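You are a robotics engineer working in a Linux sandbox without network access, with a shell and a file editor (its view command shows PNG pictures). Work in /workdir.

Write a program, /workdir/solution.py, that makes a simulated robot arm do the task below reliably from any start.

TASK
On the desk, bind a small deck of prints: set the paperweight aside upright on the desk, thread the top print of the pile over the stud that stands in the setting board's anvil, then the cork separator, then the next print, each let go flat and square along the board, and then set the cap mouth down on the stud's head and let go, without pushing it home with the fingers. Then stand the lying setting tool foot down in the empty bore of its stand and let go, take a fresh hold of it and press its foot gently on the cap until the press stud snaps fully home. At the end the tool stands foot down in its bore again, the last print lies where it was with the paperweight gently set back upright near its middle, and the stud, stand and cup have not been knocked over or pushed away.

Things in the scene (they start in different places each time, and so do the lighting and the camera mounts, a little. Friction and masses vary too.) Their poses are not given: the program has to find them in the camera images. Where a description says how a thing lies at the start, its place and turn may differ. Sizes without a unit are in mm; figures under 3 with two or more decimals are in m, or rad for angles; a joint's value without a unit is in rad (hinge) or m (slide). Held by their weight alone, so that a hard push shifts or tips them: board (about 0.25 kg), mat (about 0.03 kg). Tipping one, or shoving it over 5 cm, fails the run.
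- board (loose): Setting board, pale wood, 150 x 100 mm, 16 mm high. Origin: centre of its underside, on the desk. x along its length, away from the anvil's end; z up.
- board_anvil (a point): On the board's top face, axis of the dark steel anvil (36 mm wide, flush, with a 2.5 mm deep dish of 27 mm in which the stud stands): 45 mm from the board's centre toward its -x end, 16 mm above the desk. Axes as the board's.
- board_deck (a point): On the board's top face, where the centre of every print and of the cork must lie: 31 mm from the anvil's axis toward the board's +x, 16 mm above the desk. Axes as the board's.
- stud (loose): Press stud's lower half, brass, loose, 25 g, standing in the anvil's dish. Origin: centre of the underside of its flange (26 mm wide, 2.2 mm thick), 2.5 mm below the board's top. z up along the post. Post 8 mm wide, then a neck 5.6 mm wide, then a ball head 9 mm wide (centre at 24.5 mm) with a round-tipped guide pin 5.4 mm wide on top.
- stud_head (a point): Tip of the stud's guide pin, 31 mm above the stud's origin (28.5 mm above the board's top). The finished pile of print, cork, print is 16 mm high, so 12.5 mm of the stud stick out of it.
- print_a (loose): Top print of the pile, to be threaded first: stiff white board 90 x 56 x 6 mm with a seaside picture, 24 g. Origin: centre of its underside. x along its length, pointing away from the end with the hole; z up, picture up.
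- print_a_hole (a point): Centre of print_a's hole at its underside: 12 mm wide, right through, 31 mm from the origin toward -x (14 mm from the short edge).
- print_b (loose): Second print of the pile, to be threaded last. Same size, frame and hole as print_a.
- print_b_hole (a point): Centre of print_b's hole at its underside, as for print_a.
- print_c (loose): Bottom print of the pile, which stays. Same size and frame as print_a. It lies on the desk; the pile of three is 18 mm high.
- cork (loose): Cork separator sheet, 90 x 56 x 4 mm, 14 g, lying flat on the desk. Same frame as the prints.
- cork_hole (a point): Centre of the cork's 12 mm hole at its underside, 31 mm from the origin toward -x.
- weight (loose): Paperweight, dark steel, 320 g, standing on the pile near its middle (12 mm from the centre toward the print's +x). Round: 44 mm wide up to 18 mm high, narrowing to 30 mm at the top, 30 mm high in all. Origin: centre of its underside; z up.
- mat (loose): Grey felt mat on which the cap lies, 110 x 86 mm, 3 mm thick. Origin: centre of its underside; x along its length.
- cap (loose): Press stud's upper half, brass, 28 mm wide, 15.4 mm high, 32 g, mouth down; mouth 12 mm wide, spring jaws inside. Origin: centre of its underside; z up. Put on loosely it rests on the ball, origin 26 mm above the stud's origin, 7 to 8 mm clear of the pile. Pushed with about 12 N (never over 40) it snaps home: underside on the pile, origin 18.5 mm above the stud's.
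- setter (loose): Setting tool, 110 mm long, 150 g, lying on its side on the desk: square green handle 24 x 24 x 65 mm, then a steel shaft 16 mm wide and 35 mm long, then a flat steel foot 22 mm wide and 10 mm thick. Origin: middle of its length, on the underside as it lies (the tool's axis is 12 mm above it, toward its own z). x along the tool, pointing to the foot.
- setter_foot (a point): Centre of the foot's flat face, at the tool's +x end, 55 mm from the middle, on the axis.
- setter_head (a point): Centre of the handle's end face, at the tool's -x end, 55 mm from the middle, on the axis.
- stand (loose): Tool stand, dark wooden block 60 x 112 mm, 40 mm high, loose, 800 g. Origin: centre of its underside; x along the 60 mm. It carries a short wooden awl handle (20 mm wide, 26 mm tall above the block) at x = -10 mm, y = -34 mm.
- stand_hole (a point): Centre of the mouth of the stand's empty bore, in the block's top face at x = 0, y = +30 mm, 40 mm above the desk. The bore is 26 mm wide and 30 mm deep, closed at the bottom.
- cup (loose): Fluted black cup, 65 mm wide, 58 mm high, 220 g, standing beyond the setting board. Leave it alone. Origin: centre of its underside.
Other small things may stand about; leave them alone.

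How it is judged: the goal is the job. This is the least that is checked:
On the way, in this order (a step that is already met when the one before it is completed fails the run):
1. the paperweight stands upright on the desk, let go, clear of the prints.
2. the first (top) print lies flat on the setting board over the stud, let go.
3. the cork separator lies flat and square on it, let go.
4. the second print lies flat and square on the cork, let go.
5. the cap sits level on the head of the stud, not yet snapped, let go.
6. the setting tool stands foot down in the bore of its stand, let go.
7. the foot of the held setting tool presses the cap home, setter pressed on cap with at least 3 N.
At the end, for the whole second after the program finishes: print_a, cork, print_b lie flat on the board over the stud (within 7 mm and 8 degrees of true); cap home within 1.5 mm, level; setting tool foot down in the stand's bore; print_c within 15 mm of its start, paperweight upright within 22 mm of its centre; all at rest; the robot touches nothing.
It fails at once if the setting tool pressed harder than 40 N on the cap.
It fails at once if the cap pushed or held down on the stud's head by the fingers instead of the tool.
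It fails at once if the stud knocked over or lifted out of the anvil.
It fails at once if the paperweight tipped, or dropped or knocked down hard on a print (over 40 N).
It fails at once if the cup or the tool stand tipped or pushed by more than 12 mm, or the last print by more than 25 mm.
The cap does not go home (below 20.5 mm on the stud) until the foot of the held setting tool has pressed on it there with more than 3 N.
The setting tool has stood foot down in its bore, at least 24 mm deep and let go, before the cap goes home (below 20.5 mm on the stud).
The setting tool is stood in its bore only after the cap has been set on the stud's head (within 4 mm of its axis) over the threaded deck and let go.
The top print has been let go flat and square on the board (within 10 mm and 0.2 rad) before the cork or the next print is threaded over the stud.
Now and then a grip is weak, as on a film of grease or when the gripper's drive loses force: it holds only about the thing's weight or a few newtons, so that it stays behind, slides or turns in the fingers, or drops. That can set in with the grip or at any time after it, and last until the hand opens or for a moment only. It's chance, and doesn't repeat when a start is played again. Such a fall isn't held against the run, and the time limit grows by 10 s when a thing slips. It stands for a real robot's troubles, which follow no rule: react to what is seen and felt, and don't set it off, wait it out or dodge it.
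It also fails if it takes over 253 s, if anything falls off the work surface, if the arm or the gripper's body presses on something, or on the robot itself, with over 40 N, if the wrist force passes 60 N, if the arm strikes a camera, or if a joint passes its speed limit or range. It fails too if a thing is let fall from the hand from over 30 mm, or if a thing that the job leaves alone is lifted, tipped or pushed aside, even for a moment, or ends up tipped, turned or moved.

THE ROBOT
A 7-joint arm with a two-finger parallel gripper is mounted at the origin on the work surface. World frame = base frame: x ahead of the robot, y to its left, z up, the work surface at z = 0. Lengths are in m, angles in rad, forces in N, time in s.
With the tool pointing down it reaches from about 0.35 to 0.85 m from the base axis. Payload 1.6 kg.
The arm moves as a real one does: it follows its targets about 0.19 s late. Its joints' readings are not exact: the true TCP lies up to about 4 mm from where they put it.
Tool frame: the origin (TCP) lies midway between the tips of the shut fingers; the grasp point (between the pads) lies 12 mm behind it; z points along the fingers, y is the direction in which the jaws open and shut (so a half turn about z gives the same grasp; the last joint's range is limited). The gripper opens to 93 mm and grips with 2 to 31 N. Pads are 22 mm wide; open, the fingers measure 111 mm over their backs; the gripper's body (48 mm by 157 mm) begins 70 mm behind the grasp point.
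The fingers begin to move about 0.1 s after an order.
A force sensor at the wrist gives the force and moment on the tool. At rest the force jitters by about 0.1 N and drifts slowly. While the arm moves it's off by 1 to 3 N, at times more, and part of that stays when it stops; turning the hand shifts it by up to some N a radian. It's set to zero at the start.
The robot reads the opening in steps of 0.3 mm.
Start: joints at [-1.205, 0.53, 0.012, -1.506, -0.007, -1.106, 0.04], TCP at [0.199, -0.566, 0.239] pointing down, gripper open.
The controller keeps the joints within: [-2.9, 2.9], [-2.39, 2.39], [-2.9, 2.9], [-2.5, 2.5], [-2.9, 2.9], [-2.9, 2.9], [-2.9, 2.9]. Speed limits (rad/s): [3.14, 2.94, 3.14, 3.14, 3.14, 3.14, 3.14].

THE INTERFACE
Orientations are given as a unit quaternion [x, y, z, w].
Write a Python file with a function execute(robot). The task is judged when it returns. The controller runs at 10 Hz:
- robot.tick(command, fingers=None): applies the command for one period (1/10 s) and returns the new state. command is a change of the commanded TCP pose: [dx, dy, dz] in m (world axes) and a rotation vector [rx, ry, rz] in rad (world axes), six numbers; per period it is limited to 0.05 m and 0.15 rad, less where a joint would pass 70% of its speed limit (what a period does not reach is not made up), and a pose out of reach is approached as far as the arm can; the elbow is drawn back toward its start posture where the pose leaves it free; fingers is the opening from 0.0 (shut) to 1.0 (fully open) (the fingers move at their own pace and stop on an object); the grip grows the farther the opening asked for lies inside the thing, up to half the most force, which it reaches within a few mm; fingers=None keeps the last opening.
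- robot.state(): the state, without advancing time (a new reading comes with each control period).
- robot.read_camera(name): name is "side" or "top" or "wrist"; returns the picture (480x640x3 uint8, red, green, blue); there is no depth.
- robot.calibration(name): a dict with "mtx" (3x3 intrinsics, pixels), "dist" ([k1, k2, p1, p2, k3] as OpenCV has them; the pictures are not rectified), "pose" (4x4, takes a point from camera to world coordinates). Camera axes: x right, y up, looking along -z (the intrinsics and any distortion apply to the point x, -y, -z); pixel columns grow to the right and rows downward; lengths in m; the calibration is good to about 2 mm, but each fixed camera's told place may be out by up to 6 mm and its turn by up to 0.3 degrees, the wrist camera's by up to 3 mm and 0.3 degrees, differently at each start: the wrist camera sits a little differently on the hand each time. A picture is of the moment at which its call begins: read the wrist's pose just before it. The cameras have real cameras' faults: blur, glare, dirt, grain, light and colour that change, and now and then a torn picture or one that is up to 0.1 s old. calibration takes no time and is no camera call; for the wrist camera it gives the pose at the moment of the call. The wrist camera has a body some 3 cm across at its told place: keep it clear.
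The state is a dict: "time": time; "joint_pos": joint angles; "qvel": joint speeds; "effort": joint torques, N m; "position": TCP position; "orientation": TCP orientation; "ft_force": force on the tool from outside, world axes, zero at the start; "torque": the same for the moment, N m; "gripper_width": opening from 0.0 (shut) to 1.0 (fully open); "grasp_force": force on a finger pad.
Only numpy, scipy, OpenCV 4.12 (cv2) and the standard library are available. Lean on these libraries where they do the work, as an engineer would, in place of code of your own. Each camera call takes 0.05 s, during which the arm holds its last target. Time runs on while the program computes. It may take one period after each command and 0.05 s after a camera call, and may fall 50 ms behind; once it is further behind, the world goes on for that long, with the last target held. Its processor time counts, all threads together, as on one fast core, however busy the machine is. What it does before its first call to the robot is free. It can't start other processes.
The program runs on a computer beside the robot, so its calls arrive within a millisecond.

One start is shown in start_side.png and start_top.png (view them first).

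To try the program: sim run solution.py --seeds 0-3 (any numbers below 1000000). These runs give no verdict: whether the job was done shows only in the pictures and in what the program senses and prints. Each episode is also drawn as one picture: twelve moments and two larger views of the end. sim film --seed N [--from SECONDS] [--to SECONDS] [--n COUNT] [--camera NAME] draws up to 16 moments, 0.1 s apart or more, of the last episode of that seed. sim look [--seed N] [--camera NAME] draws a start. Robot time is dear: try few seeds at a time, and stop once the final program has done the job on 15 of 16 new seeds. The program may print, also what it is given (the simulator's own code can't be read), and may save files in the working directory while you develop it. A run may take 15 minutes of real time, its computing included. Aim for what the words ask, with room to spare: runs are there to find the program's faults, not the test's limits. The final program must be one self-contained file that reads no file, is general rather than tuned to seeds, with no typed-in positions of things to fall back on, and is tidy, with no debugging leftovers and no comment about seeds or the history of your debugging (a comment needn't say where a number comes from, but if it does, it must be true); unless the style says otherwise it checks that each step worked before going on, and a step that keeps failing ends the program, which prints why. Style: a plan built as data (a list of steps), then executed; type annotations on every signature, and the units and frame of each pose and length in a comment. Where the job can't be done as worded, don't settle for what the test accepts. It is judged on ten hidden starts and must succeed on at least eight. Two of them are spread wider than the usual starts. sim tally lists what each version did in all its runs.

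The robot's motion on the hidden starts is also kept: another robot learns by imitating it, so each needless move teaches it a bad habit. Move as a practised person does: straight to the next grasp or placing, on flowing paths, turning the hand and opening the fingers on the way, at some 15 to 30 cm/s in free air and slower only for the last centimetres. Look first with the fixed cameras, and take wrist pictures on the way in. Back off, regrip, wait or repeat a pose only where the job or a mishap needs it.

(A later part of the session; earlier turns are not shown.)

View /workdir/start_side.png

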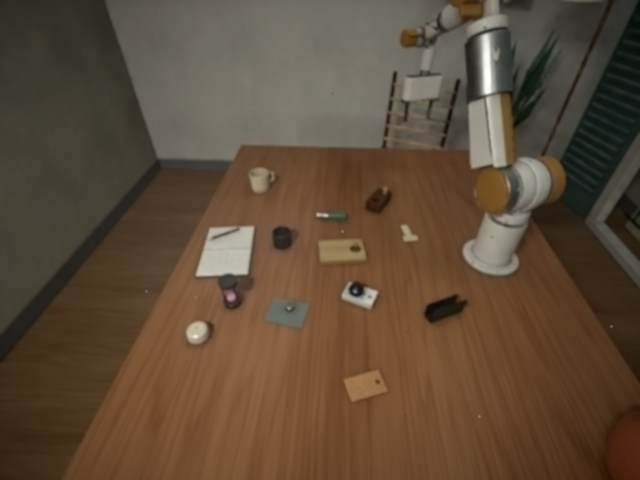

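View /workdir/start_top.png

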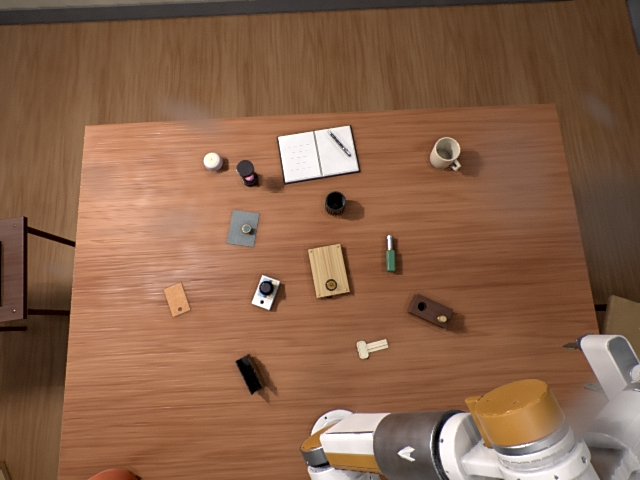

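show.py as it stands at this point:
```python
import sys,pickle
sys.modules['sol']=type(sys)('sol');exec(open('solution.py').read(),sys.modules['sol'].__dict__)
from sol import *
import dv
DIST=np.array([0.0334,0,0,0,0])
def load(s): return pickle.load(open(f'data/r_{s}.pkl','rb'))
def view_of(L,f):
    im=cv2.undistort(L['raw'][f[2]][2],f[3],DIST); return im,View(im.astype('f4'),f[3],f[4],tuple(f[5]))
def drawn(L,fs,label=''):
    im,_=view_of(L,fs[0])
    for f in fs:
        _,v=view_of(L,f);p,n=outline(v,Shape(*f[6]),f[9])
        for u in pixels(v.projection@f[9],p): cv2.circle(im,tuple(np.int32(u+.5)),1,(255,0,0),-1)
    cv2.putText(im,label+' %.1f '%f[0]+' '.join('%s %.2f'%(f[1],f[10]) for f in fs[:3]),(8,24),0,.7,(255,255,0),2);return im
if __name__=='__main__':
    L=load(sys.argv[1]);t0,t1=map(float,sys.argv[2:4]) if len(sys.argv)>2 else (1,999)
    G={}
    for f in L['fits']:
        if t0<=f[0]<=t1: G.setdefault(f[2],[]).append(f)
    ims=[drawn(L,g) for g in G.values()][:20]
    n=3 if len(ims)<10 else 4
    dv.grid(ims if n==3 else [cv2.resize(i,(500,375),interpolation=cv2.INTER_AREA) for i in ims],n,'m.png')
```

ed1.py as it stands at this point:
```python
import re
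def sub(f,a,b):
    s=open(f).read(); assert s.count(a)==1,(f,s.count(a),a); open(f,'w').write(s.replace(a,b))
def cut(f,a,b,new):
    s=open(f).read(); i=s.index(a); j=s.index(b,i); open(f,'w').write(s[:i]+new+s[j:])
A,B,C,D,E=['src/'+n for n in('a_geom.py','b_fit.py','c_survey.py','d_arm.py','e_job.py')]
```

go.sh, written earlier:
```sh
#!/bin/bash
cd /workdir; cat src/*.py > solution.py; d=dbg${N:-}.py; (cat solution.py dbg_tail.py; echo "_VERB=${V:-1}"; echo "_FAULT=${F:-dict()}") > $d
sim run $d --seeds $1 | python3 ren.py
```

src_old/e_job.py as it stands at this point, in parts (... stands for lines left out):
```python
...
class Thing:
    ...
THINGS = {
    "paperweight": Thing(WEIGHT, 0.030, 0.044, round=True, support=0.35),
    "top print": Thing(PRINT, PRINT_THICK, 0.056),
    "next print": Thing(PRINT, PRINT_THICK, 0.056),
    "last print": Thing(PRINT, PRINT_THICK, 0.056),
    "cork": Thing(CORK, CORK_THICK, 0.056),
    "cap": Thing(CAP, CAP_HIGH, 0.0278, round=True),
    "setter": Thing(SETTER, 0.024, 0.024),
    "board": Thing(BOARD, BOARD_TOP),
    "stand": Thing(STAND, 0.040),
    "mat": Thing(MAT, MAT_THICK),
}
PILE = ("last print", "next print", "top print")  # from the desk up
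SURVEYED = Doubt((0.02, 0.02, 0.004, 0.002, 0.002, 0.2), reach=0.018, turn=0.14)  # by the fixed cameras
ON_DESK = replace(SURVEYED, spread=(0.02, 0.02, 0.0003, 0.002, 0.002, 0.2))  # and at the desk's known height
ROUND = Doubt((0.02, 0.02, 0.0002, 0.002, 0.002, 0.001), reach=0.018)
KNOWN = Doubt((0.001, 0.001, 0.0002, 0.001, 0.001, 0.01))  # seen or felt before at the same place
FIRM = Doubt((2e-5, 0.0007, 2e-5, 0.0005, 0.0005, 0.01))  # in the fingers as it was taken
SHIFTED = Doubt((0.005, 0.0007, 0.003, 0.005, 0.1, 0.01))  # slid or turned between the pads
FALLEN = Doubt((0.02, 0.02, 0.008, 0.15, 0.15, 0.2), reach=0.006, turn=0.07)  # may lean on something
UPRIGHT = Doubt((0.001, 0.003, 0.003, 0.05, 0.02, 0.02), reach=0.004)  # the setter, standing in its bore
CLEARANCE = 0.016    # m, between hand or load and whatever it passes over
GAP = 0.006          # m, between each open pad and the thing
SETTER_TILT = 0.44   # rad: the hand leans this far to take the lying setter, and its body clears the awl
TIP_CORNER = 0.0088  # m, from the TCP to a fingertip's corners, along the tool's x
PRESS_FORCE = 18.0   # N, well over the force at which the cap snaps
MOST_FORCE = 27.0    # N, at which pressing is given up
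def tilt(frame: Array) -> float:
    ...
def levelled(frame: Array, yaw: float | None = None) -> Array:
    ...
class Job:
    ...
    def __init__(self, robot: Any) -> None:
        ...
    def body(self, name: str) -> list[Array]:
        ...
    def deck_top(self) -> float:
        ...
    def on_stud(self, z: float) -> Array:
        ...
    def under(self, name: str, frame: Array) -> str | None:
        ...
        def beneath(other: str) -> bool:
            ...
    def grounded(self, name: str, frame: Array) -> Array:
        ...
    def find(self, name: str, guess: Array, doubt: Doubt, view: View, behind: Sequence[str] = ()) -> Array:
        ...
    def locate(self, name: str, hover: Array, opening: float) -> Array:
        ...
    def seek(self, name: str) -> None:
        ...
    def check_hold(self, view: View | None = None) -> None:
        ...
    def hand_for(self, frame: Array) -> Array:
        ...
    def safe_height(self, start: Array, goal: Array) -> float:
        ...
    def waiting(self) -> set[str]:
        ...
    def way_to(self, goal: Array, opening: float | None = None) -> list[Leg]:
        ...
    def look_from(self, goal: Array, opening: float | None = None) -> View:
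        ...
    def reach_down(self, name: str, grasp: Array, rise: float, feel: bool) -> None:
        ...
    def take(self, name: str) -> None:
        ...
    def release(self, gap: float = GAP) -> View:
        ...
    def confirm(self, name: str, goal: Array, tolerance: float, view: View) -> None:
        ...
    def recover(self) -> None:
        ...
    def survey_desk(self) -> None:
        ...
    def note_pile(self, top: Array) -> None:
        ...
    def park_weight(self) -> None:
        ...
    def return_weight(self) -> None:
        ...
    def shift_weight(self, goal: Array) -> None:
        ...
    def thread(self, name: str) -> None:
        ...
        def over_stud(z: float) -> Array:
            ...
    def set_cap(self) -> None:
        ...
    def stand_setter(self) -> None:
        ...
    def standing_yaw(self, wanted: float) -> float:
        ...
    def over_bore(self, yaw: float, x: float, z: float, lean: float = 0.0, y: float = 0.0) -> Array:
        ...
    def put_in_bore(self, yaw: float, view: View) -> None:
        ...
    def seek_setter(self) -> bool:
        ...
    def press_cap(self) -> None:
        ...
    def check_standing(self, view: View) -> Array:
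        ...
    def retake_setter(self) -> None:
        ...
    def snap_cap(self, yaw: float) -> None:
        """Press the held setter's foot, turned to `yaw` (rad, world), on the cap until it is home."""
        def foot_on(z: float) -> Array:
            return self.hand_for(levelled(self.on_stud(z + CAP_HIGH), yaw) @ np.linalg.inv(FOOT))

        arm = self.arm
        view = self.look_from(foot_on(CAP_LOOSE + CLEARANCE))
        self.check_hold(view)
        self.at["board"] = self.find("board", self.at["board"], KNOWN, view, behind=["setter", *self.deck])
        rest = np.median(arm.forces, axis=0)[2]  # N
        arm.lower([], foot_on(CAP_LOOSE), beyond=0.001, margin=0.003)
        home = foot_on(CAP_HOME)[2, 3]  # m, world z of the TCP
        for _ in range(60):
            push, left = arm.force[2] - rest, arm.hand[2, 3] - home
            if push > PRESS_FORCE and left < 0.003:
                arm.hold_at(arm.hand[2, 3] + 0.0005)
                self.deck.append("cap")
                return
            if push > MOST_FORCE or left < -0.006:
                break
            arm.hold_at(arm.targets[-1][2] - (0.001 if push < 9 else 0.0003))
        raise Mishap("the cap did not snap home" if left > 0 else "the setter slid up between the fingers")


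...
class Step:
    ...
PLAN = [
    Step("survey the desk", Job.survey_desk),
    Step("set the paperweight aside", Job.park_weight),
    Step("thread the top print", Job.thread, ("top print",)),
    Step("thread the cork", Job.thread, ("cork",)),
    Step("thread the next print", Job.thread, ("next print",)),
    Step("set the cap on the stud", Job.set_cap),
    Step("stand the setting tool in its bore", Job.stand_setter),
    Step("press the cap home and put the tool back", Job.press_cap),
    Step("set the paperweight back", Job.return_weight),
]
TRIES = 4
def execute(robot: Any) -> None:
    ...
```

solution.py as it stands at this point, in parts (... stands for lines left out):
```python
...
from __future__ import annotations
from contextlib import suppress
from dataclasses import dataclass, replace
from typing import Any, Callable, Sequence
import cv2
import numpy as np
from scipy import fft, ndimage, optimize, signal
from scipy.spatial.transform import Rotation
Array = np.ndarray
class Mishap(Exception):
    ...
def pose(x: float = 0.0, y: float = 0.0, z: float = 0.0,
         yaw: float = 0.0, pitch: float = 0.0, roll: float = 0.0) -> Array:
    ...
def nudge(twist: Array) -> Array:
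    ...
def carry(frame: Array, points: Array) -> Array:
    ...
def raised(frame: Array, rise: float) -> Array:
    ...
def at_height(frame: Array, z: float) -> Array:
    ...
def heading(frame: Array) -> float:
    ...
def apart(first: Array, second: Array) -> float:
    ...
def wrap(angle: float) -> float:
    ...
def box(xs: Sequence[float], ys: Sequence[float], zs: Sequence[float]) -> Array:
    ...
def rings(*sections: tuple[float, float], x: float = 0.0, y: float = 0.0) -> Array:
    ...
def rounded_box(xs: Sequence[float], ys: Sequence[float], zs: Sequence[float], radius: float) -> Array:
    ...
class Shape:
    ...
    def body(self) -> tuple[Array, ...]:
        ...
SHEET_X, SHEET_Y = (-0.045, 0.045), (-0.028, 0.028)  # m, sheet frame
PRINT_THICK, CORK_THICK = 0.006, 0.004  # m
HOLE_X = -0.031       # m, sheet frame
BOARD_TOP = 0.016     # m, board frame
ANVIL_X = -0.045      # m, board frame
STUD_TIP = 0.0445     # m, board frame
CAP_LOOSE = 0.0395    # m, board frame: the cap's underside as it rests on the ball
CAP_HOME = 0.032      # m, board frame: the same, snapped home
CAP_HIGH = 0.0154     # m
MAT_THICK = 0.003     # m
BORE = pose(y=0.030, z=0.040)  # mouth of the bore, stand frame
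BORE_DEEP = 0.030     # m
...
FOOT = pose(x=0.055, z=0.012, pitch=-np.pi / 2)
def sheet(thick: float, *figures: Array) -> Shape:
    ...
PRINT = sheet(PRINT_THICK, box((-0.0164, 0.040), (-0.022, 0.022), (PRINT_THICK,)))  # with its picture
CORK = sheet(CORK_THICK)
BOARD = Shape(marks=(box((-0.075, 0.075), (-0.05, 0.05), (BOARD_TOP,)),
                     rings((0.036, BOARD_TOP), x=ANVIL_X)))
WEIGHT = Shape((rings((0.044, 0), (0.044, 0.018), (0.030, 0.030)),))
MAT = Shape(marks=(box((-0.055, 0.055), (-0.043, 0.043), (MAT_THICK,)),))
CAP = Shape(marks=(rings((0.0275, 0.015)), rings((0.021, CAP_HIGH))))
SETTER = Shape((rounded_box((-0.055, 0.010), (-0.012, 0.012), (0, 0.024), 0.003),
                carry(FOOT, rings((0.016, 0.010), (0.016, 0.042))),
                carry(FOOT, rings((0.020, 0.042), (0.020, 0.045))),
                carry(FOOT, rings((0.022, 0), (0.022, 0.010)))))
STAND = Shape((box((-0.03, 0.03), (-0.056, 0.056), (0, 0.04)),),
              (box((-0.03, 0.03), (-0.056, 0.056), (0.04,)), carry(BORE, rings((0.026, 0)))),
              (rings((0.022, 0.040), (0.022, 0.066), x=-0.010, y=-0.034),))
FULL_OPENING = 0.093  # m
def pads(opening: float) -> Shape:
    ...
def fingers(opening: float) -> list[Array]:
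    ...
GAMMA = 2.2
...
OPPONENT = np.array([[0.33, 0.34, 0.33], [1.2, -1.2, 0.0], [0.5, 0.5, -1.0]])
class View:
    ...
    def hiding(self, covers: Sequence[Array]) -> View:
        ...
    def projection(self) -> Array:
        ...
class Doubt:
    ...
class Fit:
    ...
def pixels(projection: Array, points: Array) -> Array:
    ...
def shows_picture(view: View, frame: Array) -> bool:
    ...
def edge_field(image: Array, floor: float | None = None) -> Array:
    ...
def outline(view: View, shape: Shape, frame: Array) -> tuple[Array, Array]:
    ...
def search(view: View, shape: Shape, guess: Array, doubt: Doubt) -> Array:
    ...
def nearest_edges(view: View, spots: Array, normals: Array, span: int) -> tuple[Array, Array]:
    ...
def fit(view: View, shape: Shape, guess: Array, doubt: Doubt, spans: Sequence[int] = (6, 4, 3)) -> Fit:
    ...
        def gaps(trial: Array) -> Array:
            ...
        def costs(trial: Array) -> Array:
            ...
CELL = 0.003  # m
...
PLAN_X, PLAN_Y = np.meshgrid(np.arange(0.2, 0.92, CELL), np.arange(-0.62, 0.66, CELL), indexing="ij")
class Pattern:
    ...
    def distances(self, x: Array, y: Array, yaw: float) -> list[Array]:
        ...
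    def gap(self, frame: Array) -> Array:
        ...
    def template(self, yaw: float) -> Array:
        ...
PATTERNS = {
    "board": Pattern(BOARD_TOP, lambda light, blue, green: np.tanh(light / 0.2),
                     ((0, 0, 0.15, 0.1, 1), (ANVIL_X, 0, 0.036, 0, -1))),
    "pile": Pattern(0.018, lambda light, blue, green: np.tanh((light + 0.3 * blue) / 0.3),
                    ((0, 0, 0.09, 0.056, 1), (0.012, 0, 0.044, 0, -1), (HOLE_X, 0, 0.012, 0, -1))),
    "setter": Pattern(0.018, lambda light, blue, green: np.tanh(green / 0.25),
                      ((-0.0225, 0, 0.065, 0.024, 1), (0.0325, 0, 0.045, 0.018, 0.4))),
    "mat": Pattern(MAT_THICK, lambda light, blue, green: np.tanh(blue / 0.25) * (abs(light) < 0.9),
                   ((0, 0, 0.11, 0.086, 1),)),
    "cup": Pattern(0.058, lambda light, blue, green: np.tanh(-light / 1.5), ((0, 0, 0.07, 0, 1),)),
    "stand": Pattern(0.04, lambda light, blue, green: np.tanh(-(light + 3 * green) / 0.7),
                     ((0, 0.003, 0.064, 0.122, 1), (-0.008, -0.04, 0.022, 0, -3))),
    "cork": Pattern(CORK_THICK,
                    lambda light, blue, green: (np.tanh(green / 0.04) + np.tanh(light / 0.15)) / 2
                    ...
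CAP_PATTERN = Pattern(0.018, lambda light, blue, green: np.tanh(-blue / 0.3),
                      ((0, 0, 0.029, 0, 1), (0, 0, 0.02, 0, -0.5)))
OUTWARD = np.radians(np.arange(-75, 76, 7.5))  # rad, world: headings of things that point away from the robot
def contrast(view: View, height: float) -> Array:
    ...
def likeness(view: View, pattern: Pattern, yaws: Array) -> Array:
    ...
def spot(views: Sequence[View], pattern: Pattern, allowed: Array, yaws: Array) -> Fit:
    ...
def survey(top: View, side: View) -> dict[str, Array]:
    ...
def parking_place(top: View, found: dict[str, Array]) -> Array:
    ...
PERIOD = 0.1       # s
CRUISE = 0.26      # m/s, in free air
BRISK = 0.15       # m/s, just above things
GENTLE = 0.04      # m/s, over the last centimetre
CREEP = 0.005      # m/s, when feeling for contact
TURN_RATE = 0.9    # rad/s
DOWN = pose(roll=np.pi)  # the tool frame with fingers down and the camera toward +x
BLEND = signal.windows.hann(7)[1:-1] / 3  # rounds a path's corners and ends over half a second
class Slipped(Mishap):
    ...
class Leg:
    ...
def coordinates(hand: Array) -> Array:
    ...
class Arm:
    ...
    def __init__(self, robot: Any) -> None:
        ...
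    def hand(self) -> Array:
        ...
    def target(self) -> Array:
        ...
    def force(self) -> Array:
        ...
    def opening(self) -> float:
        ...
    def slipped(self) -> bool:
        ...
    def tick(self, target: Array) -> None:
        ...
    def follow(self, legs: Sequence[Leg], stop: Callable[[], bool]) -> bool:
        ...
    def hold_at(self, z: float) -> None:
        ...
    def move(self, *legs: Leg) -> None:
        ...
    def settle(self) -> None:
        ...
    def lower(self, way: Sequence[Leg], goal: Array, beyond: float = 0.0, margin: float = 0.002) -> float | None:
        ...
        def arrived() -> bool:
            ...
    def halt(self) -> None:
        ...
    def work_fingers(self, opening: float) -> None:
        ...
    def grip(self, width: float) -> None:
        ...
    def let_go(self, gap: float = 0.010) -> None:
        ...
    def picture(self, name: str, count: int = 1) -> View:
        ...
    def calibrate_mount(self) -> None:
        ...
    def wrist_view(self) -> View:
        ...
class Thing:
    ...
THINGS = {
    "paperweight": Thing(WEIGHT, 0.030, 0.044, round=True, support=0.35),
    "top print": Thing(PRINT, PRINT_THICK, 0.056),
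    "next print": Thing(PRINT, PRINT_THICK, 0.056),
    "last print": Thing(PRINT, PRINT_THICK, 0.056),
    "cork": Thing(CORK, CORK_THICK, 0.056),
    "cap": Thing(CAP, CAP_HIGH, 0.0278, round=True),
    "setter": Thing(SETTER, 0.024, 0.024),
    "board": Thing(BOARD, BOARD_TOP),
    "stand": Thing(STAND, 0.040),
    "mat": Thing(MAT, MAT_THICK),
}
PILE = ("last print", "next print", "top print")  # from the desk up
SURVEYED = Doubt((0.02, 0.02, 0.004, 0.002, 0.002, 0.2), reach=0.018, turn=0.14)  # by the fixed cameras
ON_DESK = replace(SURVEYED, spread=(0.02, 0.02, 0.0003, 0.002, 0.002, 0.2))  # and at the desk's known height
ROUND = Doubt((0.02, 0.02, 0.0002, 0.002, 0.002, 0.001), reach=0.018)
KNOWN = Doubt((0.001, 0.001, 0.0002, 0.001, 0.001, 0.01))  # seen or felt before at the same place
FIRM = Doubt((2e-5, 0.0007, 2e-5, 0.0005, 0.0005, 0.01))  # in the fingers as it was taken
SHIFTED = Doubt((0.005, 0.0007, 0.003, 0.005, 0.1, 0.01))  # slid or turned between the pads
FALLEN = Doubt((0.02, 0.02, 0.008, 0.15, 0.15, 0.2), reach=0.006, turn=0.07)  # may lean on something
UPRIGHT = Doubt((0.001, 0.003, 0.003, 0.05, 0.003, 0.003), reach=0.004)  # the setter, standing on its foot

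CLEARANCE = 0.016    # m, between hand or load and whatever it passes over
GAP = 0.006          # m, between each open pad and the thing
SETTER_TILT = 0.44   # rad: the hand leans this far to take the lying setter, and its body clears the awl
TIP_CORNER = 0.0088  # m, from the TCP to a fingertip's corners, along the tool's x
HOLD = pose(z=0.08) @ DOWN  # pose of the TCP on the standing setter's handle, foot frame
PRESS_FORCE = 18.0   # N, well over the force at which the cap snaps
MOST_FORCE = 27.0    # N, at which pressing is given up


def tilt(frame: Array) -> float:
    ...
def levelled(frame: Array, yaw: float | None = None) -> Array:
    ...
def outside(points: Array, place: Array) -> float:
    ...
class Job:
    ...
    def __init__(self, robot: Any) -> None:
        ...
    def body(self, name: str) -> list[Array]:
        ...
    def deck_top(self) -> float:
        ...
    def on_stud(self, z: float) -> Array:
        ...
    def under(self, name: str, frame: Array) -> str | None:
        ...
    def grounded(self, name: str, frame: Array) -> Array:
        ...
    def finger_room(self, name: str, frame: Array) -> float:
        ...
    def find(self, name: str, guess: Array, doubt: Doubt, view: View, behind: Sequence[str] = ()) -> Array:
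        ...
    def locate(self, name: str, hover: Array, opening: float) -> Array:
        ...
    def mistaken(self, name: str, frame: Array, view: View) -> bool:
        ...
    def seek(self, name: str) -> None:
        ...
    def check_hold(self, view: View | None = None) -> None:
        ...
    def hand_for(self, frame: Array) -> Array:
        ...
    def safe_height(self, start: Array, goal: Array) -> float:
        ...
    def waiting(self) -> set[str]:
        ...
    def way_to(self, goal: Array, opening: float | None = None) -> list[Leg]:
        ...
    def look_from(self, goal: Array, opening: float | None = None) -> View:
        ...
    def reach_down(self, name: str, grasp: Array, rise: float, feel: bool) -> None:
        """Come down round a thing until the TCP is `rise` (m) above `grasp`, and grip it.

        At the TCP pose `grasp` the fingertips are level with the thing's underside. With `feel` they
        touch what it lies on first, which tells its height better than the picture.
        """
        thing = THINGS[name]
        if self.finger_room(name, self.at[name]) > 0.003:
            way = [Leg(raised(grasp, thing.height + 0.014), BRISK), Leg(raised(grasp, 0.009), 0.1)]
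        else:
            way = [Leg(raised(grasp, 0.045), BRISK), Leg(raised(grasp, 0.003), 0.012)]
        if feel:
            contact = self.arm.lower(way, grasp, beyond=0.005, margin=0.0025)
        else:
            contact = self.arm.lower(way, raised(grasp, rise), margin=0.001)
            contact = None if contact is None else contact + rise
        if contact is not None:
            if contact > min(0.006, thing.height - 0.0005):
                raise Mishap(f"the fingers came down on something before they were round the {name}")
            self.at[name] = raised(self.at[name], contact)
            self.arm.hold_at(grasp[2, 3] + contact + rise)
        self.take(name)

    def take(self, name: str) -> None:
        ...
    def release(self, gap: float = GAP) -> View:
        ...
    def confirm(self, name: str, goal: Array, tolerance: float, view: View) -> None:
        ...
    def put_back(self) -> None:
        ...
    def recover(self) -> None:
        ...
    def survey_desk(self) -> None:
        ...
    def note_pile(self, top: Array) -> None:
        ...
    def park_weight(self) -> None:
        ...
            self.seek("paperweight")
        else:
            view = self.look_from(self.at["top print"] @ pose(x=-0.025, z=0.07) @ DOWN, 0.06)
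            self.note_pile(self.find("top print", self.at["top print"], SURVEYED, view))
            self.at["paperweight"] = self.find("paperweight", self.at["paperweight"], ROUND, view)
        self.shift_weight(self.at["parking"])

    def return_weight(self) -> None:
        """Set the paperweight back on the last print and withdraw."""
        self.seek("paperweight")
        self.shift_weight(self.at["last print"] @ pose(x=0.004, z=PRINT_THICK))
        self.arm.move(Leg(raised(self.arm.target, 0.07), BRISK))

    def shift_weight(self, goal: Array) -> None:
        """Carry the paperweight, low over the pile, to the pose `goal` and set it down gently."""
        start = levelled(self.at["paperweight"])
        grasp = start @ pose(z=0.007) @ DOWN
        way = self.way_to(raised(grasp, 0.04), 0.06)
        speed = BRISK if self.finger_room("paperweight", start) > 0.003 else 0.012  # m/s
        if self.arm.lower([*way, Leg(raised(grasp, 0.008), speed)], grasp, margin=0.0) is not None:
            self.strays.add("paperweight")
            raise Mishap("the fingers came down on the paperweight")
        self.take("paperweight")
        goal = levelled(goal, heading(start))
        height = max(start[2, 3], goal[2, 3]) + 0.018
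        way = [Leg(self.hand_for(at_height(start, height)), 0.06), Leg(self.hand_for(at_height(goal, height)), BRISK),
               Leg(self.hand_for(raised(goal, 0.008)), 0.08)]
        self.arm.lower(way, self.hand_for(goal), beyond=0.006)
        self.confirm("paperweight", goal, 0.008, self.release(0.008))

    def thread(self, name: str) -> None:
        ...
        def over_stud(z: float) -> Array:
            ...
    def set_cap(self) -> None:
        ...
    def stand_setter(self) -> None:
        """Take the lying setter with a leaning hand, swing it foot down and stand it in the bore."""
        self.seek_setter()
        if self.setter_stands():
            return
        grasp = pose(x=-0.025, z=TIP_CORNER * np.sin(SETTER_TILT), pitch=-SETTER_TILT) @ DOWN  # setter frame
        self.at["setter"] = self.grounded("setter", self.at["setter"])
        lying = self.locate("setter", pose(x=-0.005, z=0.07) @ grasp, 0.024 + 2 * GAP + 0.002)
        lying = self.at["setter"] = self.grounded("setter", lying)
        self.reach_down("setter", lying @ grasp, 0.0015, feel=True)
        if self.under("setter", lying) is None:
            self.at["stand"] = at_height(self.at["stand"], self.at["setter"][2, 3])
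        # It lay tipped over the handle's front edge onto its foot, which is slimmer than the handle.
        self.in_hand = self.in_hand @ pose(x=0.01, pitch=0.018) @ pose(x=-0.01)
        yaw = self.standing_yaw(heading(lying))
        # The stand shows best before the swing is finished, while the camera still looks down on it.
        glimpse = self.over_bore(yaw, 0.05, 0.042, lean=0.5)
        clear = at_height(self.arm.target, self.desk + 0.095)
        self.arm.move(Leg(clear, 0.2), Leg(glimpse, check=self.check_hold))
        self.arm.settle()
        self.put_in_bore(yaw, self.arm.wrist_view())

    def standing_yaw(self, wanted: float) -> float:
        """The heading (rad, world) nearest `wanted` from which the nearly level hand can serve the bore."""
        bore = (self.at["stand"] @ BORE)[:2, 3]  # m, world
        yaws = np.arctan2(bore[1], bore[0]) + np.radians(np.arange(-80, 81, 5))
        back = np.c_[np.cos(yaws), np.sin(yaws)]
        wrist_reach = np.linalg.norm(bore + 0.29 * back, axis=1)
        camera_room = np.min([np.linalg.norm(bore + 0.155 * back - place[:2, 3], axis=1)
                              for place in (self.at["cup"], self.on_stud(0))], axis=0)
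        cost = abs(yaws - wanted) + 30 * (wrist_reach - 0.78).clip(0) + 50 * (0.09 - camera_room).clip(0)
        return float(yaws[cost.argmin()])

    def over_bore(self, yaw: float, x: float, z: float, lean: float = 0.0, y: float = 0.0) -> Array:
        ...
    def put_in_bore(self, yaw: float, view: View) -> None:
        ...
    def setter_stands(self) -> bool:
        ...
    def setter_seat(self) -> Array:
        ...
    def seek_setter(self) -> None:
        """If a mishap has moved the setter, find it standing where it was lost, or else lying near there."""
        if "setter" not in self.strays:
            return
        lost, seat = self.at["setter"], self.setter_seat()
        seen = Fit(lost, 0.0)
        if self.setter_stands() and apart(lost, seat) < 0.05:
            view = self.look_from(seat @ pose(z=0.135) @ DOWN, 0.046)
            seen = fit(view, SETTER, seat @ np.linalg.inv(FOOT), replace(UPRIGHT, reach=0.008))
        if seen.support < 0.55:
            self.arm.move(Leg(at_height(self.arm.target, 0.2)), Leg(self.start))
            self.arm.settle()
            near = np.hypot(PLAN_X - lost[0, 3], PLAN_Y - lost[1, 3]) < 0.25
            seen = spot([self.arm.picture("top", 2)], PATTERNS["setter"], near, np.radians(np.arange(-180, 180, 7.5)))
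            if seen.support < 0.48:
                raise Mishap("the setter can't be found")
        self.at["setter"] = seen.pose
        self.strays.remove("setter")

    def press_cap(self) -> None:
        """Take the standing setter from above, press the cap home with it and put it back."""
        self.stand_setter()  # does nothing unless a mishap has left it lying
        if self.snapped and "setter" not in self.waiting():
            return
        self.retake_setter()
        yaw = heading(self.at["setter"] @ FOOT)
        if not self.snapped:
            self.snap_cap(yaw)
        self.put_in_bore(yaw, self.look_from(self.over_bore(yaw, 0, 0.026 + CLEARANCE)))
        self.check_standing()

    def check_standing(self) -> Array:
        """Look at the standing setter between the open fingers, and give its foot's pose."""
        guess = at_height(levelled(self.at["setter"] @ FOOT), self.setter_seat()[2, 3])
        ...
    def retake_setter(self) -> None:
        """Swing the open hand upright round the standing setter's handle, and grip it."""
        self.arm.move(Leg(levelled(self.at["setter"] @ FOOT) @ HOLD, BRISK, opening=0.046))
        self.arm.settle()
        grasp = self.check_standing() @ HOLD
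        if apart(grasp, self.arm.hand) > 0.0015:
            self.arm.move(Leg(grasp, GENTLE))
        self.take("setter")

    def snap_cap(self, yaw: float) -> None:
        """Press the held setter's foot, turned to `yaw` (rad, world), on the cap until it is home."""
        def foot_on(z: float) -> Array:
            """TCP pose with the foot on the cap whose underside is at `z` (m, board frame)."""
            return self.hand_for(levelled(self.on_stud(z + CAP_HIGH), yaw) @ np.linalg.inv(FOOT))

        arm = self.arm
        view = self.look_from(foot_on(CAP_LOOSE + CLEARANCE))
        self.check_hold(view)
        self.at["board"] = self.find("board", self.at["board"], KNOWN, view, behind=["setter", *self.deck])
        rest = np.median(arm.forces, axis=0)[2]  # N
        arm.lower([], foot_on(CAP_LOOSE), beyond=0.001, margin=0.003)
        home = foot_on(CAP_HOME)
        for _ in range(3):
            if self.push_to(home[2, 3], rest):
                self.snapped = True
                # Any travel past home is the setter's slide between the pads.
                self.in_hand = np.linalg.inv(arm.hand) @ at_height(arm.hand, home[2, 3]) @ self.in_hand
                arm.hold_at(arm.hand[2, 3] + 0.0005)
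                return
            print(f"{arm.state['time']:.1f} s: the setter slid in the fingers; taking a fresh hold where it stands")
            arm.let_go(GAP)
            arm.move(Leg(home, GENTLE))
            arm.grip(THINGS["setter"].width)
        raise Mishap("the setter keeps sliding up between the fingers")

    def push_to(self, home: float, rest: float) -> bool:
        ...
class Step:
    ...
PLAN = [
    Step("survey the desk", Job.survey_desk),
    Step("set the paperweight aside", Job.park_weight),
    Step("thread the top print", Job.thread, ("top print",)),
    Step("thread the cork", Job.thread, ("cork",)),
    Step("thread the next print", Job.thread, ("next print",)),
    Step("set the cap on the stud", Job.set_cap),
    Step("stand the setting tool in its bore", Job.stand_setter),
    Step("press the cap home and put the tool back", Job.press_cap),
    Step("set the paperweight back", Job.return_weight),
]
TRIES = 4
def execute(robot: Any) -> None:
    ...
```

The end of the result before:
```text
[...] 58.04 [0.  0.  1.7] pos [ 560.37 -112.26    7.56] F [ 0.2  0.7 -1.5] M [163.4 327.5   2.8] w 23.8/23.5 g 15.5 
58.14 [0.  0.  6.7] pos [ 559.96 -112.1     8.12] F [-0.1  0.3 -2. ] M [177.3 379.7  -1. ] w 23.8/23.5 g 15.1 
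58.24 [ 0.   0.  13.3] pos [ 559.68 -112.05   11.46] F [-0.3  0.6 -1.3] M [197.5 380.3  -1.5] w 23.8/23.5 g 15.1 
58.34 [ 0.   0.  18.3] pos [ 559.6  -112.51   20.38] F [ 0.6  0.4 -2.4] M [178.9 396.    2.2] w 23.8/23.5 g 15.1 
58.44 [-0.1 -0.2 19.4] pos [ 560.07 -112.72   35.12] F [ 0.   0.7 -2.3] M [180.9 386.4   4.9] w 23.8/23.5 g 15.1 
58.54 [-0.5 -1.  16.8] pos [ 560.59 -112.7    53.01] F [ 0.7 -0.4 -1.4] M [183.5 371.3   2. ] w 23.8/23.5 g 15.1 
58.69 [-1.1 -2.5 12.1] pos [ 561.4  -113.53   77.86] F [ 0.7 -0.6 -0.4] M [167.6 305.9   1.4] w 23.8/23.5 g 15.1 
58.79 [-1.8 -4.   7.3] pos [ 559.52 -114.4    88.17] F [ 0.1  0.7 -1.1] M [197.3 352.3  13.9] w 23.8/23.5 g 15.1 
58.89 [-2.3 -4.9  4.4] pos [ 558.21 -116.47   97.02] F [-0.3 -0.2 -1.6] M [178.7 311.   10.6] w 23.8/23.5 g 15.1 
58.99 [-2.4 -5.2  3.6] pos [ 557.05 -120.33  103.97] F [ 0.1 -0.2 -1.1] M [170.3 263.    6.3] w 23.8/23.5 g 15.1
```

```bash
cd /workdir; cat > t13.py <<'EOF'
from show import *
d=dv.load(11);cal=d['top_cal'];ims=[]
for s in (10,11,12):
    d=dv.load(s);cal=d['top_cal']
    L=load(s);R=[r for r in L['raw'] if r[0]=='top'][2:4]
    v=View(cv2.undistort(np.mean([r[2] for r in R],0,dtype='f4'),cal['mtx'],cal['dist']),cal['mtx'],np.array(cal['pose']))
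    f=spot([v],PATTERNS['setter'],np.hypot(PLAN_X-.5,PLAN_Y+.05)<.25,np.radians(np.arange(-180,180,7.5)));print(s,f.support,f.pose[:2,3],heading(f.pose))
    ims.append(cv2.resize(R[0][2][170:410,200:520],None,fx=2,fy=2))
dv.grid(ims,3,'m.png')
import sol
for s in range(24):
    d=dv.load(s);cal=d['top_cal']
    v=View(cv2.undistort(np.mean(d['top'][:2],0,dtype='f4'),cal['mtx'],cal['dist']),cal['mtx'],np.array(cal['pose']))
    Y=np.radians(np.arange(-180,180,7.5));a=np.hypot(PLAN_X-.5,PLAN_Y+.05)<.3
    f=spot([v],PATTERNS['setter'],a,Y);g=spot([v],PATTERNS['setter'],a&(PATTERNS['setter'].gap(f.pose)>.05),Y)
    print('%.2f/%.2f r%.2f'%(f.support,g.support,np.hypot(*f.pose[:2,3])),end=' | ')
EOF
python3 t13.py
```

View /workdir/m.png

```text
10 0.72964543 [ 0.596 -0.251] -0.6544984694978736
11 0.7141177 [0.449 0.121] -1.1780972450961724
12 0.81684625 [ 0.359 -0.155] -0.5235987755982988
0.77/0.37 r0.63 | 0.67/0.39 r0.63 | 0.70/0.30 r0.54 | 0.80/0.33 r0.58 | 0.77/0.31 r0.57 | 0.79/0.31 r0.62 | 0.79/0.34 r0.65 | 0.80/0.35 r0.58 | 0.74/0.36 r0.59 | 0.70/0.29 r0.63 | 0.76/0.37 r0.68 | 0.71/0.21 r0.59 | 0.72/0.35 r0.57 | 0.70/0.32 r0.60 | 0.73/0.34 r0.63 | 0.78/0.32 r0.60 | 0.69/0.31 r0.60 | 0.74/0.37 r0.63 | 0.75/0.29 r0.65 | 0.74/0.35 r0.54 | 0.52/0.34 r0.63 | 0.78/0.32 r0.64 | 0.78/0.36 r0.60 | 0.79/0.35 r0.66 |
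```

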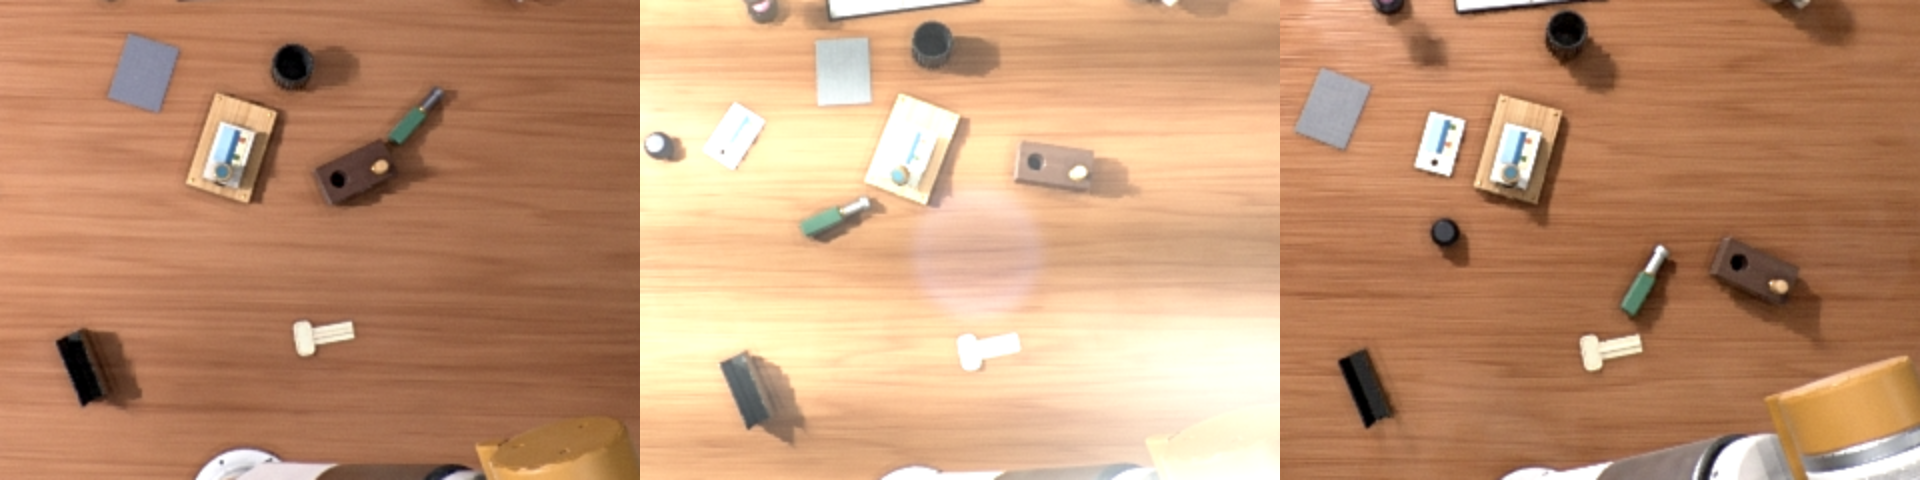

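```bash
cd /workdir; cat > ed3.py <<'EOF'
from ed1 import *
sub(E,'lost[1, 3]) < 0.25','lost[1, 3]) < 0.4')
sub(E,'self.finger_room(name, self.at[name]) > 0.003','self.finger_room(name, grasp) > 0.003')
sub(E,'''        self.check_standing()

''','''        self.check_standing()
        if not self.snapped:
            raise Mishap("the setter slid up between the fingers")

''')
sub(E,'''on the cap until it is home."""''','''on the cap until it is home.

        If the setter slides in the fingers the cap stays loose: the fresh hold must be taken in the
        bore, for on the loose cap the setter would topple.
        """''')
cut(E,'        home = foot_on(CAP_HOME)\n','\n\n# -------','''        home = foot_on(CAP_HOME)[2, 3]  # m, world z of the TCP
        for _ in range(80):
            push, left = arm.force[2] - rest, arm.hand[2, 3] - home
            self.snapped = push > PRESS_FORCE and left < 0.003
            if self.snapped or left < -0.004:
                break
            if push > MOST_FORCE:
                raise Mishap("the cap does not snap home")
            arm.hold_at(arm.targets[-1][2] - (0.001 if push < 9 else 0.0003))
        standing = at_height(arm.hand, foot_on(CAP_HOME if self.snapped else CAP_LOOSE)[2, 3]) @ self.in_hand
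        self.in_hand = np.linalg.inv(arm.hand) @ standing
        arm.hold_at(arm.hand[2, 3] + 0.0005)
''')
sub(E,'''        grasp = pose(x=-0.025, z=TIP_CORNER * np.sin(SETTER_TILT), pitch=-SETTER_TILT) @ DOWN  # setter frame
''','''        # Near the base the elbow can't fold far enough for the full lean.
        lean = np.clip((apart(self.at["setter"], pose()) - 0.305) / WRIST_BACK, 0.2, SETTER_LEAN)  # rad
        grasp = pose(x=-0.025, z=TIP_CORNER * np.sin(lean), pitch=-lean) @ DOWN  # setter frame
''')
sub(E,'SETTER_TILT = 0.44 ','SETTER_LEAN = 0.44 ')
sub(E,'TIP_CORNER = ','WRIST_BACK = 0.29    # m, from the TCP back to the wrist joint\nTIP_CORNER = ')
sub(E,'bore + 0.29 * back','bore + WRIST_BACK * back')
cut(E,'    def return_weight(','    def shift_weight','''    def return_weight(self) -> None:
        """Set the paperweight back on the last print, withdraw and see that it stands near the middle."""
        self.seek("paperweight")
        self.shift_weight(self.at["last print"] @ pose(x=0.004, z=PRINT_THICK))
        view = self.look_from(raised(self.arm.target, 0.07))
        self.at["last print"] = self.find("last print", self.at["last print"], ON_DESK, view, behind=["paperweight"])
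        if apart(self.at["paperweight"], self.at["last print"]) > 0.012:
            raise Mishap("the print has shifted, and the paperweight is off its middle")

''')
sub(E,'''        if self.snapped and "setter" not in self.waiting():
            return
''','''        if self.snapped and "setter" not in self.waiting():
            return
''')
EOF
python3 ed3.py; cat src/*.py > solution.py
(V=0 N=1 F="{'paperweight':(3,0.2,.9),'cap':(3,0,.7),'setter2':(.2,2.5,2.2),'paperweight2':(3,.9,.3)}" ./go.sh 14 > o1 2>&1 &
sleep 1; V=0 N=2 F="{'setter':(-.05,0,99),'setter2':(.2,2.5,99)}" ./go.sh 11 > o2 2>&1 &
sleep 1; V=0 N=3 F="{'top print':(3,1.8,.3),'next print':(3,0,.7),'setter':(3,1.8,.3),'setter2':(3,1.3,.3)}" ./go.sh 12 > o3 2>&1 & wait); cat o1 o2 o3 | cut -c1-250
```

```text
seed 14: ran (14.67 s, 2.17 s of it while the program computed)
  peaks (forces smoothed over 0.04 s; joint_speed as a share of its limit): {'wrist_N': 13.66, 'joint_speed': 0.25}
  printed:
    8.8 s, set the paperweight aside: the thing has slipped out of the fingers
    11.2 s, set the paperweight aside: the paperweight can't be found
    12.2 s, set the paperweight aside: the paperweight can't be found
    13.1 s, set the paperweight aside: the paperweight can't be found
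    Stopped: could not set the paperweight aside in 4 tries.
seed 14 drawn, picture: /workdir/pics/film_47_14.png
1 run
seed 11: ran (118.44 s, 3.39 s of it while the program computed)
  peaks (forces smoothed over 0.04 s; joint_speed as a share of its limit): {'wrist_N': 20.77, 'joint_speed': 0.51}
  printed:
    36.0 s, thread the next print: the thing has slipped out of the fingers
    73.3 s, press the cap home and put the tool back: the setter has slid or turned in the fingers
    Done in 117.0 s.
seed 11 drawn, picture: /workdir/pics/film_48_11.png
1 run
seed 12: ran (176.08 s, 5.28 s of it while the program computed)
  peaks (forces smoothed over 0.04 s; joint_speed as a share of its limit): {'wrist_N': 18.5, 'joint_speed': 0.54}
  printed:
    15.9 s, thread the top print: the thing has slipped out of the fingers
    40.2 s, thread the next print: the next print has slid or turned in the fingers
    68.0 s, stand the setting tool in its bore: the thing has slipped out of the fingers
    76.0 s, stand the setting tool in its bore: the setter is not where it should be
    104.7 s, stand the setting tool in its bore: the setter does not go into the bore
    131.5 s, press the cap home and put the tool back: the thing has slipped out of the fingers
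    166.1 s, set the paperweight back: the thing has slipped out of the fingers
    Done in 174.6 s.
seed 12 drawn, picture: /workdir/pics/film_49_12.png
1 run
```

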